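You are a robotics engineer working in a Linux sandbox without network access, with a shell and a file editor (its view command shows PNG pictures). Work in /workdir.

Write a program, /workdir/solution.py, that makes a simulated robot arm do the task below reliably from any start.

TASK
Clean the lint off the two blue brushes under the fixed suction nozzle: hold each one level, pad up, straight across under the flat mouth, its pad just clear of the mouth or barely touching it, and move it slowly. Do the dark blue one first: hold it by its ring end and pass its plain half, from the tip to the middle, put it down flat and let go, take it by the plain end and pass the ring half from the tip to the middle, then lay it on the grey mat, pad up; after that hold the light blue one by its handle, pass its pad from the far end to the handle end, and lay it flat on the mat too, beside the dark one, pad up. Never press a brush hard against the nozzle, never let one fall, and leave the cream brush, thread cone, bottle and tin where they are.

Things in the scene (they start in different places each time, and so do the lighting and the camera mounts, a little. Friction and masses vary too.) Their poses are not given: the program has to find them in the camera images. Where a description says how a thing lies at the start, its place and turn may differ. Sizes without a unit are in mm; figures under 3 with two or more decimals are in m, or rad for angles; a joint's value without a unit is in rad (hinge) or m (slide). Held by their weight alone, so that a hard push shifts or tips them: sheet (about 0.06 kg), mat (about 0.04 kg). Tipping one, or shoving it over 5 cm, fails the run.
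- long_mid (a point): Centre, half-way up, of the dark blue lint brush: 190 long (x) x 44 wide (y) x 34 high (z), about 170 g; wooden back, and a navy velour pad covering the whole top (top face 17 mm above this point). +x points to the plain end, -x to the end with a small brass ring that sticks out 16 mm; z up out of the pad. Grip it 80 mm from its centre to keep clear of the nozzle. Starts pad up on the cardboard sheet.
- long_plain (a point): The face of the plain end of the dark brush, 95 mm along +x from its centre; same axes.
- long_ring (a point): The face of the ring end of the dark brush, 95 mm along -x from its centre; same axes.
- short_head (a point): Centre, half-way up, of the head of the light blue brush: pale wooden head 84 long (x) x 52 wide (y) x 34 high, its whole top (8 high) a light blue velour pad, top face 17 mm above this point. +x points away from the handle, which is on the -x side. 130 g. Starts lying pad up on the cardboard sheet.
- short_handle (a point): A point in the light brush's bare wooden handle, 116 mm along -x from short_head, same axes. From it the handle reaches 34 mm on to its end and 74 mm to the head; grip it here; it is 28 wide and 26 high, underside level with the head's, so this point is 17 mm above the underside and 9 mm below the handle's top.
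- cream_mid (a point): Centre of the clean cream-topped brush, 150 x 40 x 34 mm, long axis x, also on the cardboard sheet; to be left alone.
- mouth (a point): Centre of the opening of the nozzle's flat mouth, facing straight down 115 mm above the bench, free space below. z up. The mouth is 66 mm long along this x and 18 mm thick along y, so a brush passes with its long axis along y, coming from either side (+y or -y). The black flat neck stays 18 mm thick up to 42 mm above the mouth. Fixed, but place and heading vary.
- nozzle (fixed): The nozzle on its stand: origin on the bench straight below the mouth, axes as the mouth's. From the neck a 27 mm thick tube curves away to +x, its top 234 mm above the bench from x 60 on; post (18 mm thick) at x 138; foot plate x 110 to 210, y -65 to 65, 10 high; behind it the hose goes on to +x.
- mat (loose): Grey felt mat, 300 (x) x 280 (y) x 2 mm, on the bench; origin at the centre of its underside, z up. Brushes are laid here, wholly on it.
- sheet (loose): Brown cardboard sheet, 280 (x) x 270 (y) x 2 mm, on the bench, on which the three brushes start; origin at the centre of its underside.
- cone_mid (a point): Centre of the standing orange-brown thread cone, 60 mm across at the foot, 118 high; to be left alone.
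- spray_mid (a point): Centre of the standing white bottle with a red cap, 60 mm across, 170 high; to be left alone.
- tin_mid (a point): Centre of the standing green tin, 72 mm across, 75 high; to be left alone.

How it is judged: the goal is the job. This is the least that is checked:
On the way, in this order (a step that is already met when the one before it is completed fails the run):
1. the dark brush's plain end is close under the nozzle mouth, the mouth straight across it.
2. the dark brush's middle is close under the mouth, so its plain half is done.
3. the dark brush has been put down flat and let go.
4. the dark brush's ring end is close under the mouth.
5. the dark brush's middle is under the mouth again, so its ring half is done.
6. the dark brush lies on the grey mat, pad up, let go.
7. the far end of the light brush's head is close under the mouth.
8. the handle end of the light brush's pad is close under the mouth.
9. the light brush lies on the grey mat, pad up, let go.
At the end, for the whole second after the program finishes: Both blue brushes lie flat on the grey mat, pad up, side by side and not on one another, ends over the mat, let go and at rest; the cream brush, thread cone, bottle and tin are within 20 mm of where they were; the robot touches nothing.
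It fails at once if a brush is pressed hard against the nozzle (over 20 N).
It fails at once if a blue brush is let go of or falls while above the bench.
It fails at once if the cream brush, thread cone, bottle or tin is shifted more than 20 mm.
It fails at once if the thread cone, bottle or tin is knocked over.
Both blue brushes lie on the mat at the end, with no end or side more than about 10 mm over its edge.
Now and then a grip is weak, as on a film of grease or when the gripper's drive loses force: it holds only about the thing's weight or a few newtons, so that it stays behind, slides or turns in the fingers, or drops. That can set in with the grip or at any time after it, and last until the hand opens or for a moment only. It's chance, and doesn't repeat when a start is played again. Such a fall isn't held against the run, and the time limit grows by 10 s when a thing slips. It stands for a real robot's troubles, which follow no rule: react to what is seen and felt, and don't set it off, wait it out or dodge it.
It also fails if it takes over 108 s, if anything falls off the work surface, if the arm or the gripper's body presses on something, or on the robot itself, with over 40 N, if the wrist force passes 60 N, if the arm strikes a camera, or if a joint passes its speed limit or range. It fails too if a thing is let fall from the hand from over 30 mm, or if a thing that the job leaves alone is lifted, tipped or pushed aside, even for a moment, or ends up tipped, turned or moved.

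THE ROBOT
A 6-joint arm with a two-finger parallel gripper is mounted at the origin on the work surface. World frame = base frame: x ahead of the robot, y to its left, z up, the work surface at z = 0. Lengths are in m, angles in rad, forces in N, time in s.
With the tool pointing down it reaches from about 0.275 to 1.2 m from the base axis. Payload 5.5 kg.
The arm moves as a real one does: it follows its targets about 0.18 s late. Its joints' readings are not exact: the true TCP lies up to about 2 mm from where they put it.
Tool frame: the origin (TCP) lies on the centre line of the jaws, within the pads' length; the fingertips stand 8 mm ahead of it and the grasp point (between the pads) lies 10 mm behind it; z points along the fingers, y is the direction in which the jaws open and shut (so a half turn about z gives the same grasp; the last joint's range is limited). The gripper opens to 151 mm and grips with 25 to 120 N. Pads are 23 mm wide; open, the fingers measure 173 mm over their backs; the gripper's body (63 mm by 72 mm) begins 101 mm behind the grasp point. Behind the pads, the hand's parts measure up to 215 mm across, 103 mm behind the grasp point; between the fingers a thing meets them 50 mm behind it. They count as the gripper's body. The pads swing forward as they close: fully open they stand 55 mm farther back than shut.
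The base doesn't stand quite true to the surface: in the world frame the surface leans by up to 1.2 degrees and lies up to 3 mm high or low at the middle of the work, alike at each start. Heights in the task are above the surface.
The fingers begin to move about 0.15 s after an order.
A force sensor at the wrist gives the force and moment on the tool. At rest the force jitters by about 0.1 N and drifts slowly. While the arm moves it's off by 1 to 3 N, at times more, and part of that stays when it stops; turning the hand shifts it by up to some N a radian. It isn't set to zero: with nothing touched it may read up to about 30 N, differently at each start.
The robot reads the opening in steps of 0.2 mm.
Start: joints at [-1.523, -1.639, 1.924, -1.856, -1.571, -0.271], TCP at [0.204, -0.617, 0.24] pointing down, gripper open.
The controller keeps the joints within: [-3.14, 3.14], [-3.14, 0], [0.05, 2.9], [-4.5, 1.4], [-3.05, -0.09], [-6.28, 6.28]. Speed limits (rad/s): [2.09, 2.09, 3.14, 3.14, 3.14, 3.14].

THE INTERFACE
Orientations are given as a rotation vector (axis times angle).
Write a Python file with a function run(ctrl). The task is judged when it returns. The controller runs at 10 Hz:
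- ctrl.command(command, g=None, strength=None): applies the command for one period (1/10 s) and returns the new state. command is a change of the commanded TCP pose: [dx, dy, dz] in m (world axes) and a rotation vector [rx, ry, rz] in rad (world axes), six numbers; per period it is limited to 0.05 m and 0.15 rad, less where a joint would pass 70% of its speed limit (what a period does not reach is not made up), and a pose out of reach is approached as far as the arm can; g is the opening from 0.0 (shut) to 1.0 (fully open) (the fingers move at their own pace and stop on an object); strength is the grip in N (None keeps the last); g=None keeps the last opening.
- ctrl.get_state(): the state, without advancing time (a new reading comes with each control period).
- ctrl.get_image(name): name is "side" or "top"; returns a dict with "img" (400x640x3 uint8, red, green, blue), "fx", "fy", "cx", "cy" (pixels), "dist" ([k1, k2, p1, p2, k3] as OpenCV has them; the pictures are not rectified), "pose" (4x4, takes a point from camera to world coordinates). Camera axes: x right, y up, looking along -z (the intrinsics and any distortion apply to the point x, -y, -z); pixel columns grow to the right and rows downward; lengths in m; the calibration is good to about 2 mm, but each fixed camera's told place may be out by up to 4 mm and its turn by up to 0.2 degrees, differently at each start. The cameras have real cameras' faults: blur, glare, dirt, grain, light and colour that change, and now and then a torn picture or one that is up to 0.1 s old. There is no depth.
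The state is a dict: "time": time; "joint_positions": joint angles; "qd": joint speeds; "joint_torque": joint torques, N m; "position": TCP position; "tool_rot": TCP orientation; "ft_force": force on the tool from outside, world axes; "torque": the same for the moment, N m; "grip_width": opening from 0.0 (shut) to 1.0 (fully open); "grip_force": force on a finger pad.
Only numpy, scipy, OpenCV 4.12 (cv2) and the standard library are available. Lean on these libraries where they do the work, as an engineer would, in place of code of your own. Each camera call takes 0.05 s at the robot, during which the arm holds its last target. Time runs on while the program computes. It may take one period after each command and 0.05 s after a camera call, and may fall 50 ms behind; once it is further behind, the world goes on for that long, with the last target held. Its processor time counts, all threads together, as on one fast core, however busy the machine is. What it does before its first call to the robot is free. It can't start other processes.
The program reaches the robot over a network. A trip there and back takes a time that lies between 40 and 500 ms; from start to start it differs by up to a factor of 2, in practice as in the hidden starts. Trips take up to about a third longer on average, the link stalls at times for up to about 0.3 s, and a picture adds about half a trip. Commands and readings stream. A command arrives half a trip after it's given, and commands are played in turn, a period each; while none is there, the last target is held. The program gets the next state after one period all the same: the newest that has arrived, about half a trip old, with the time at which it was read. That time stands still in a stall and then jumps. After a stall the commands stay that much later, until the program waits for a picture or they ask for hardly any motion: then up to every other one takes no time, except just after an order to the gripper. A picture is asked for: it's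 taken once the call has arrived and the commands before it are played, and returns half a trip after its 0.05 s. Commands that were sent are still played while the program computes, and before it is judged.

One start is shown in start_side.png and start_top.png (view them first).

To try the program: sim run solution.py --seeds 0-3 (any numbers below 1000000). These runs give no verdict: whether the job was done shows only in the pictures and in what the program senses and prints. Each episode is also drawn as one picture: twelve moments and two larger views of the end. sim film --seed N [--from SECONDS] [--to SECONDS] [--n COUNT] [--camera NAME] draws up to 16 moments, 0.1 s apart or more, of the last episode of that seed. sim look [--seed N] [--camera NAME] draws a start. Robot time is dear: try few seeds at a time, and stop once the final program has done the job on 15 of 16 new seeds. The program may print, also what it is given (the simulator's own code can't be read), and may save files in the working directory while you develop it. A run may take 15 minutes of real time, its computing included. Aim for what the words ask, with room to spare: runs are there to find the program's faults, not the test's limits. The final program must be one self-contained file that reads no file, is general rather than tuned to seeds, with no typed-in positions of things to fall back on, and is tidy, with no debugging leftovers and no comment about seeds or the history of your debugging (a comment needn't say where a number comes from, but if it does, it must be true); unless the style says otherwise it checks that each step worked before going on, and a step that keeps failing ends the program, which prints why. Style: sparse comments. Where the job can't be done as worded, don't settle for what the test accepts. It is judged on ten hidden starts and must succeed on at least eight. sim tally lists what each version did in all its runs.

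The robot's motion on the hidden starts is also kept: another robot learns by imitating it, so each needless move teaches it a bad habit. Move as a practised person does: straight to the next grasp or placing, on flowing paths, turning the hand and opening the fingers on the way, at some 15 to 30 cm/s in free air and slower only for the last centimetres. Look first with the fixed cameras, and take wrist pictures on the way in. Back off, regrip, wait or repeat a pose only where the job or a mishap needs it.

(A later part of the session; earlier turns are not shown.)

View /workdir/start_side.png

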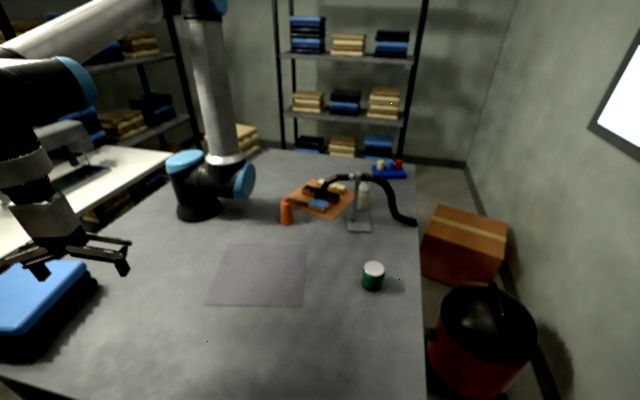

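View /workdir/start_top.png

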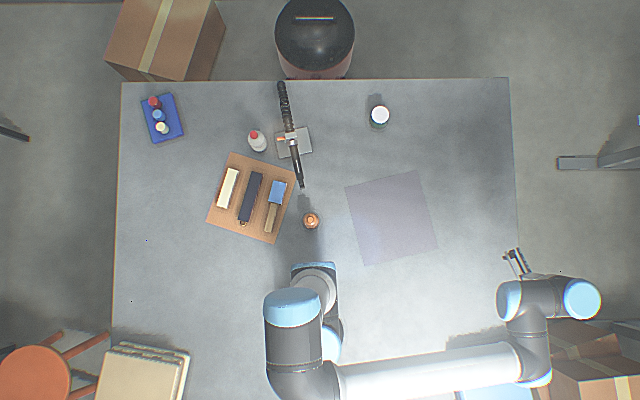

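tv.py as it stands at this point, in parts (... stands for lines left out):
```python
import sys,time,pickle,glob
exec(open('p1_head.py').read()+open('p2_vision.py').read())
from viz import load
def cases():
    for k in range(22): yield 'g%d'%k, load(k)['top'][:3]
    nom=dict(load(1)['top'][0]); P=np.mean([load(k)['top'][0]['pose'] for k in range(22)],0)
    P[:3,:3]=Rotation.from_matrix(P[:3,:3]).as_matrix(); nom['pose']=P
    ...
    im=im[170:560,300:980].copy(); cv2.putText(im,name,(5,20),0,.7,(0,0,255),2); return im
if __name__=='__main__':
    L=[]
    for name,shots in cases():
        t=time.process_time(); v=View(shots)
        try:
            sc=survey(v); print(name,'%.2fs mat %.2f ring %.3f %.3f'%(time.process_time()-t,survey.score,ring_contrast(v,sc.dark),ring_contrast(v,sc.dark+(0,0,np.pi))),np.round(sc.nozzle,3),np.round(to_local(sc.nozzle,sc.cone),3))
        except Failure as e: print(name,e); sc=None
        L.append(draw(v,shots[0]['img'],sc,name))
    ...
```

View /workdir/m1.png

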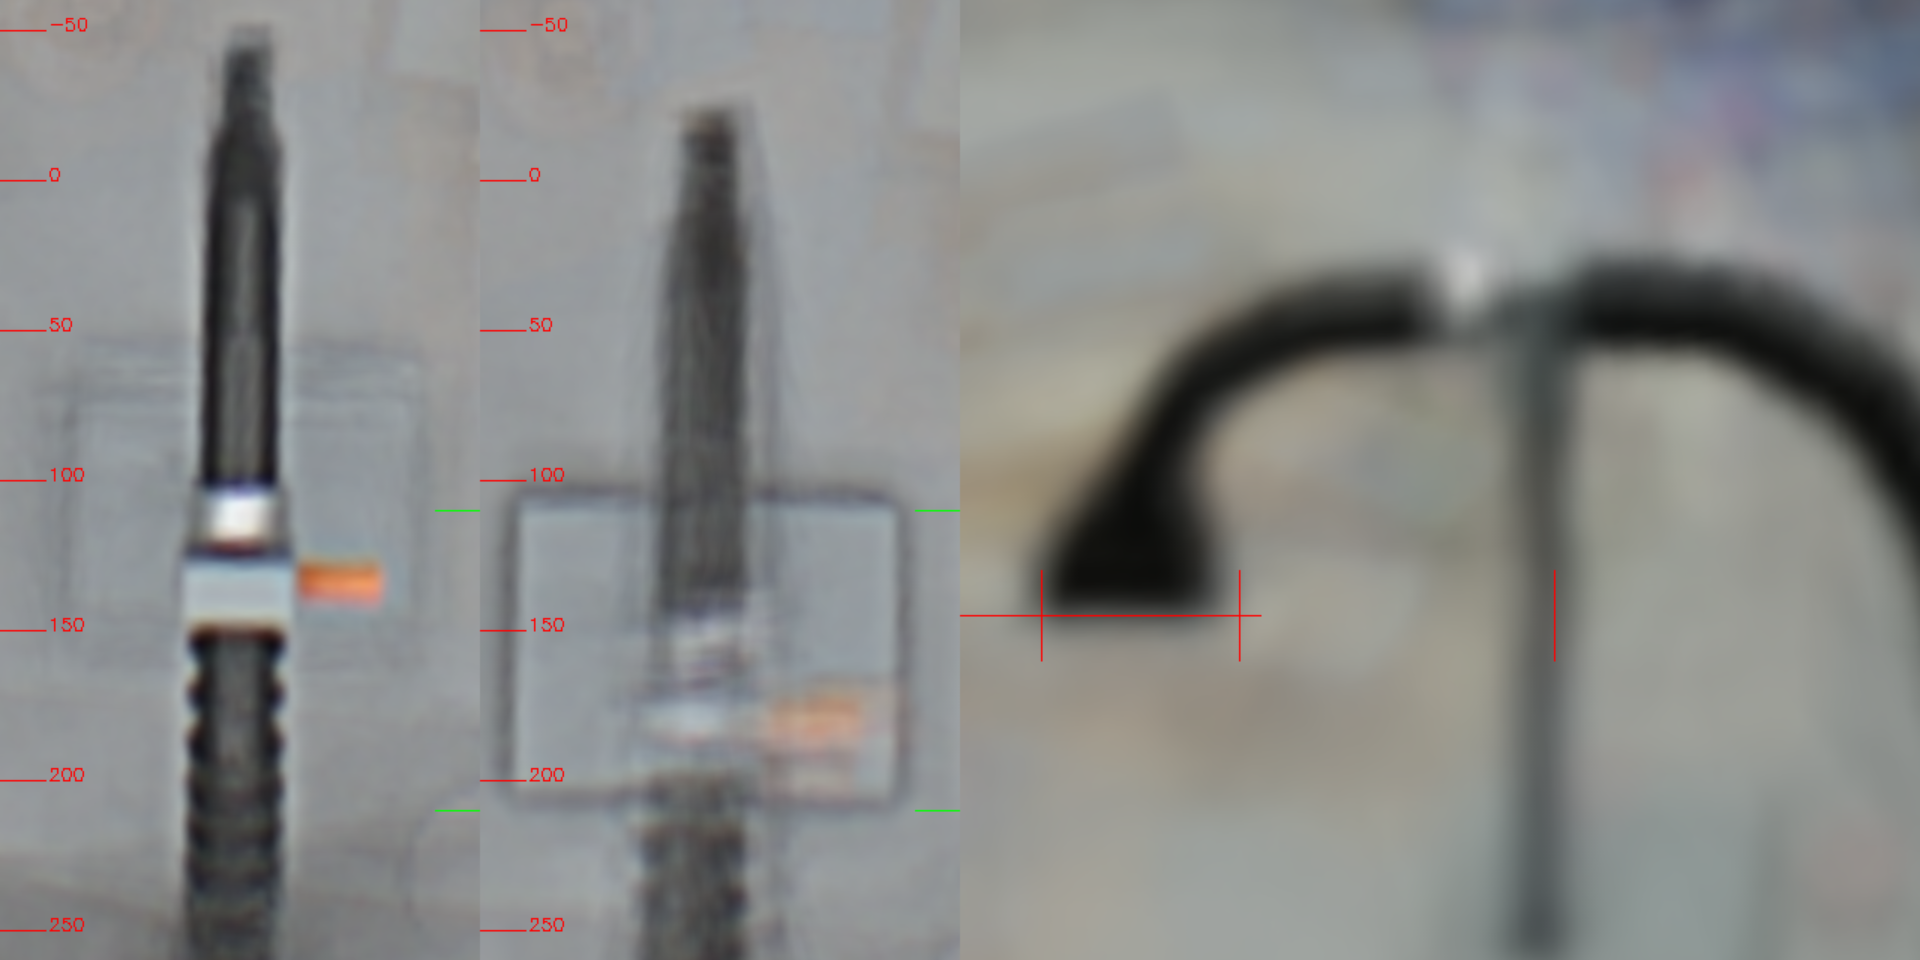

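```bash
cd /workdir; cat > ed.py <<'E'
import re
s=open('p2_vision.py').read()
a=s.index('def nozzle_outline'); b=s.index('def find_mat')
s=s[:a]+'''def nozzle_outline():
    """Edge points of the black parts as they show from above, their normals and heights."""
    x = np.r_[np.arange(-0.027, -0.013, 0.003), np.arange(0.004, 0.102, 0.004), np.arange(0.158, 0.190, 0.004)]
    half = np.select([x < 0, x < 0.15], [0.008, 0.0125], 0.016)
    z = np.interp(x, [-0.027, -0.013, 0.004, 0.024, 0.064], [0.120, 0.128, 0.175, 0.200, 0.2205])
    parts = [(x, half, 0, 1, z), (x, -half, 0, -1, z)]
    across = np.linspace(-1, 1, 7)
    parts += [(-0.0295, 0.005 * across, -1, 0, 0.117), (0.105, 0.008 * across, 1, 0, 0.228),
              (0.1525, 0.010 * across, -1, 0, 0.228)]
    table = np.hstack([np.broadcast_arrays(*part) for part in parts]).T
    return table[:, :2], table[:, 2:4], table[:, 4]


def find_nozzle(view, sheet):
    """Search for the clamp, with the black tube and hose in line and the orange knob beside it."""
    height, clamp = 0.222, 0.138
    xy = grid(WORK_AREA, 0.004)
    light = blur(view.plan(view.light, xy, height), 0.6)
    black = np.tanh(cv2.morphologyEx(light, cv2.MORPH_BLACKHAT, np.ones((13, 13))) / 0.3)
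    red = blur(view.plan(view.red, xy, height), 0.7)
    orange = np.tanh(cv2.morphologyEx(red, cv2.MORPH_TOPHAT, np.ones((9, 9))) / 0.15)

    def shape(x, y):
        pipe = ((x > -0.165) & (x < -0.036)) | ((x > 0.018) & (x < 0.060))
        gaps = ((x > -0.215) & (x < -0.195)) | ((x > -0.030) & (x < 0.012))
        return pipe & (abs(y) < 0.010), (pipe & (abs(abs(y) - 0.023) < 0.003)) | (gaps & (abs(y) < 0.014))
    knob = cv2.dilate(blur(orange, 1), np.ones((3, 3)))
    beside_knob = np.roll(knob, -round(0.034 / 0.004), 1)
    allowed = ~inside(sheet, SHEET_SIZE, xy, 0.03) & clear_of_robot(xy)
    pose, score = match(black, xy, shape, 0.217, np.radians(np.arange(-45, 46, 3)), allowed, 0.5 * beside_knob)
    if score < 0.35:
        raise Failure("the nozzle is not to be seen")
    points, normals, z = nozzle_outline()
    points = points - (clamp, 0)
    shade = blur(-np.exp(0.5 * view.light), 0.6)
    starts = [np.append(to_world(pose, (d, 0)), pose[2]) for d in (-0.006, 0.0, 0.006)]
    fits = [fit_edges(view, shade, start, points, normals, z) for start in starts]
    pose = max(fits, key=lambda p: edge_steps(view, shade, p, points, normals, z).mean())
    return np.append(to_world(pose, (-clamp, 0)), pose[2])


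def clear_of_robot(xy):
    return (np.linalg.norm(xy, axis=-1) > 0.30) & (xy[..., 0] > 0.25) & (abs(xy[..., 1]) < 0.50)


def blob(view, image, xy, height, radius, level):
    """How far the colour at each place stands out from its surroundings, from 0 to 1."""
    plan = view.plan(image, xy, height)
    cells = radius / (xy[1, 0, 0] - xy[0, 0, 0])
    return np.tanh(np.maximum(blur(plan, 0.5 * cells) - blur(plan, 1.5 * cells), 0) / level)


def roundness(view, xy, height, radius):
    """Share of a circle round each place along which the brightness steps the same way."""
    gx, gy = np.gradient(blur(view.plan(view.light, xy, height), 0.8))
    gain = 1 / (np.hypot(gx, gy) + 0.015)
    r = radius / (xy[1, 0, 0] - xy[0, 0, 0])
    cells = np.mgrid[-int(r) - 3:int(r) + 4, -int(r) - 3:int(r) + 4].astype(np.float32)
    ring = np.exp(-(np.hypot(*cells) - r) ** 2)
    kx, ky = (cells * ring / (r * ring.sum())).astype(np.float32)
    return abs(cv2.filter2D(gx * gain, -1, kx) + cv2.filter2D(gy * gain, -1, ky))


def find_standing(top, side, sheet, nozzle):
    """Places of the thread cone, the bottle and the tin."""
    xy = grid(WORK_AREA, 0.004)
    stand = np.append(to_world(nozzle, (0.20, 0)), nozzle[2])
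    free = ~inside(sheet, SHEET_SIZE, xy, 0.018) & ~inside(stand, (0.48, 0.07), xy) & clear_of_robot(xy)
    free &= np.linalg.norm(xy - to_world(nozzle, (0.145, 0.04)), axis=-1) > 0.035

    def take(score):
        place = xy[np.unravel_index(np.where(free, score, -1).argmax(), score.shape)].copy()
        free[np.linalg.norm(xy - place, axis=-1) < 0.055] = False
        return place

    def orange(view):
        return np.clip(np.minimum(view.red, -view.blue - view.red + 0.05), 0, 0.4)

    def red(view):
        return np.clip(view.red - abs(view.blue + view.red), 0, 0.6)

    def green(view):
        return np.clip(-view.red - 0.4 * np.maximum(view.blue, 0), 0, 0.4)
    bottle = take(blob(top, red(top), xy, 0.168, 0.015, 0.3) + 0.5 * blob(side, red(side), xy, 0.160, 0.02, 0.15))
    cone = take(blob(top, orange(top), xy, 0.05, 0.028, 0.15) + 0.4 * blob(side, orange(side), xy, 0.06, 0.03, 0.1)
                + roundness(top, xy, 0.0, 0.030))
    flank = cv2.dilate(blob(top, green(top), xy, 0.04, 0.016, 0.04), np.ones((19, 19)))
    tin = take(1.5 * roundness(top, xy, 0.075, 0.036) + 0.5 * flank + 0.5 * blob(side, green(side), xy, 0.03, 0.036, 0.05))
    return cone, bottle, tin


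'''+s[b:]
s=s.replace("headings, allowed=None):\n    \"\"\"Best","headings, allowed=None, bonus=0.0):\n    \"\"\"Best").replace("borderType=cv2.BORDER_REPLICATE)\n        if allowed","borderType=cv2.BORDER_REPLICATE) + bonus\n        if allowed")
a=s.index('def match_disc'); b=s.index('def outline'); s=s[:a]+s[b:]
s=s.replace("def survey(view)","def survey(view, side)").replace("find_nozzle(view, dark)","find_nozzle(view, sheet)").replace("find_standing(view, sheet","find_standing(view, side, sheet")
s=s.replace("    cells = grid((-0.70, 0.70, -0.70, 0.70), step)\n","")
open('p2_vision.py','w').write(s)
s=open('tv.py').read()
s=s.replace("load(k)['top'][:3]","load(k)['top'][:3], load(k)['side'][:1]")
s=s.replace("    for f in","    ns=dict(load(1)['side'][0]); P=np.mean([load(k)['side'][0]['pose'] for k in range(22)],0); P[:3,:3]=Rotation.from_matrix(P[:3,:3]).as_matrix(); ns['pose']=P\n    for f in")
s=s.replace(".copy())]\n",".copy())],[dict(ns,img=cv2.imread(f.replace('top','side'))[...,::-1].copy())]\n").replace("name,shots in","name,shots,sd in").replace("survey(v);","survey(v,View(sd));")
open('tv.py','w').write(s)
E
python3 ed.py; python3 tv.py | cut -c1-110
```

View /workdir/v0.png

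View /workdir/v1.png

View /workdir/v2.png

View /workdir/v3.png

```text
g0 1.56s mat 8.96 ring 0.117 0.058 [0.631 0.109 0.134] [-0.198 -0.128]
g1 1.58s mat 9.32 ring 0.086 0.152 [ 0.495 -0.026 -0.055] [-0.158 -0.027]
g2 1.39s mat 8.06 ring 0.183 0.049 [ 0.545 -0.076  0.249] [-0.136  0.084]
g3 1.74s mat 7.24 ring 0.293 0.027 [0.488 0.072 0.062] [-0.059 -0.053]
g4 1.86s mat 8.43 ring 0.280 0.039 [ 0.564 -0.057  0.003] [-0.139  0.053]
g5 2.00s mat 9.55 ring 0.327 0.046 [0.538 0.011 0.218] [-0.113 -0.002]
g6 1.87s mat 8.51 ring 0.168 0.091 [ 0.565 -0.019  0.029] [-0.175  0.076]
g7 1.77s mat 7.68 ring 0.383 0.038 [ 0.562 -0.002  0.015] [-0.154  0.033]
g8 1.75s mat 10.71 ring 0.147 0.068 [ 0.574 -0.008 -0.178] [-0.191 -0.014]
g9 1.70s mat 5.43 ring 0.123 0.059 [0.541 0.056 0.241] [-0.121 -0.053]
g10 1.94s mat 8.80 ring 0.324 0.096 [ 0.552  0.063 -0.094] [-0.132 -0.096]
g11 1.77s mat 7.30 ring 0.049 0.030 [0.475 0.084 0.056] [0.321 0.074]
g12 1.93s mat 9.48 ring 0.403 0.022 [ 0.637 -0.089  0.027] [-0.221  0.159]
g13 1.74s mat 4.65 ring 0.313 0.066 [ 0.633 -0.016  0.286] [-0.187  0.063]
g14 1.54s mat 8.61 ring 0.215 0.017 [ 0.65  -0.049 -0.044] [-0.216  0.031]
g15 1.63s mat 9.22 ring 0.239 0.015 [ 0.598  0.093 -0.27 ] [-0.198 -0.102]
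g16 1.93s mat 8.65 ring 0.292 0.111 [ 0.597 -0.029 -0.187] [-0.155  0.037]
g17 1.75s mat 10.63 ring 0.315 0.027 [ 0.479  0.064 -0.21 ] [-0.048 -0.039]
g18 1.82s mat 8.10 ring 0.095 0.011 [0.533 0.046 0.174] [-0.118 -0.018]
g19 1.92s mat 8.41 ring 0.269 0.022 [ 0.653 -0.061 -0.079] [-0.213  0.101]
g20 1.85s mat 9.65 ring 0.249 0.117 [ 0.589 -0.109  0.186] [-0.198  0.1  ]
g21 1.70s mat 7.50 ring 0.234 0.035 [ 0.692 -0.002  0.067] [-0.315  0.035]
12 1.65s mat 7.25 ring 0.233 0.027 [ 0.552 -0.033  0.24 ] [-0.089  0.142]
13 1.74s mat 5.45 ring 0.176 0.092 [0.556 0.011 0.302] [-0.194  0.049]
14 1.79s mat 9.07 ring 0.366 0.020 [ 0.69  -0.012 -0.273] [-0.27  -0.051]
15 1.82s mat 9.31 ring 0.197 0.030 [0.685 0.032 0.149] [-0.279  0.01 ]
16 1.92s mat 4.83 ring 0.199 0.066 [ 0.622 -0.097 -0.033] [-0.225  0.098]
17 1.66s mat 10.36 ring 0.239 0.142 [ 0.595 -0.131  0.17 ] [-0.197  0.098]
18 1.77s mat 8.55 ring 0.168 0.042 [ 0.53   0.025 -0.22 ] [-0.114 -0.031]
19 1.94s mat 9.43 ring 0.403 0.024 [ 0.624 -0.081  0.028] [-0.22   0.159]
20 1.85s mat 6.64 ring 0.243 0.029 [0.556 0.012 0.069] [-0.152  0.007]
21 1.84s mat 9.87 ring 0.496 0.020 [0.61  0.104 0.006] [-0.234 -0.075]
22 2.00s mat 9.88 ring 0.245 0.025 [ 0.655 -0.059 -0.025] [-0.224  0.029]
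23 1.93s mat 7.06 ring 0.207 0.012 [ 0.61   0.094 -0.286] [-0.194 -0.097]
24 1.61s mat 10.13 ring 0.374 0.042 [ 0.668 -0.07   0.111] [-0.261  0.076]
25 1.60s mat 5.57 ring 0.259 0.023 [0.71  0.005 0.098] [-0.331  0.047]
26 1.63s mat 7.36 ring 0.259 0.114 [ 0.602 -0.038 -0.205] [-0.177  0.034]
27 1.77s mat 9.76 ring 0.510 0.031 [0.623 0.08  0.046] [-0.232 -0.089]
28 1.82s mat 10.68 ring 0.207 0.025 [0.673 0.022 0.132] [-0.236 -0.007]
29 1.65s mat 11.06 ring 0.534 0.037 [0.706 0.068 0.305] [-0.271 -0.003]
30 1.68s mat 10.24 ring 0.328 0.033 [ 0.468  0.067 -0.175] [-0.05 -0.04]
31 1.72s mat 3.02 ring 0.281 0.133 [ 0.612 -0.006  0.264] [-0.164  0.067]
32 1.69s mat 7.95 ring 0.136 0.047 [0.544 0.124 0.299] [-0.197 -0.124]
33 1.62s mat 11.08 ring 0.258 0.064 [ 0.576 -0.109 -0.064] [-0.151  0.04 ]
34 1.72s mat 8.81 ring 0.311 0.036 [ 0.607 -0.047  0.106] [-0.223  0.091]
35 1.87s mat 9.60 ring 0.434 0.067 [ 0.655 -0.004  0.295] [-0.181  0.047]
36 1.81s mat 9.95 ring 0.299 0.026 [ 0.664  0.106 -0.136] [-0.277 -0.157]
37 1.74s mat 7.74 ring 0.223 0.057 [ 0.61   0.013 -0.247] [-0.201 -0.159]
38 1.64s mat 10.80 ring 0.135 0.034 [ 0.508 -0.094  0.039] [-0.053  0.06 ]
39 1.64s mat 6.95 ring 0.099 0.011 [0.53  0.055 0.185] [-0.115 -0.019]
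40 1.72s mat 6.63 ring 0.204 0.042 [ 0.596  0.018 -0.012] [-0.175 -0.036]
41 1.86s mat 9.11 ring 0.281 0.024 [ 0.672 -0.064 -0.075] [-0.221  0.103]
```

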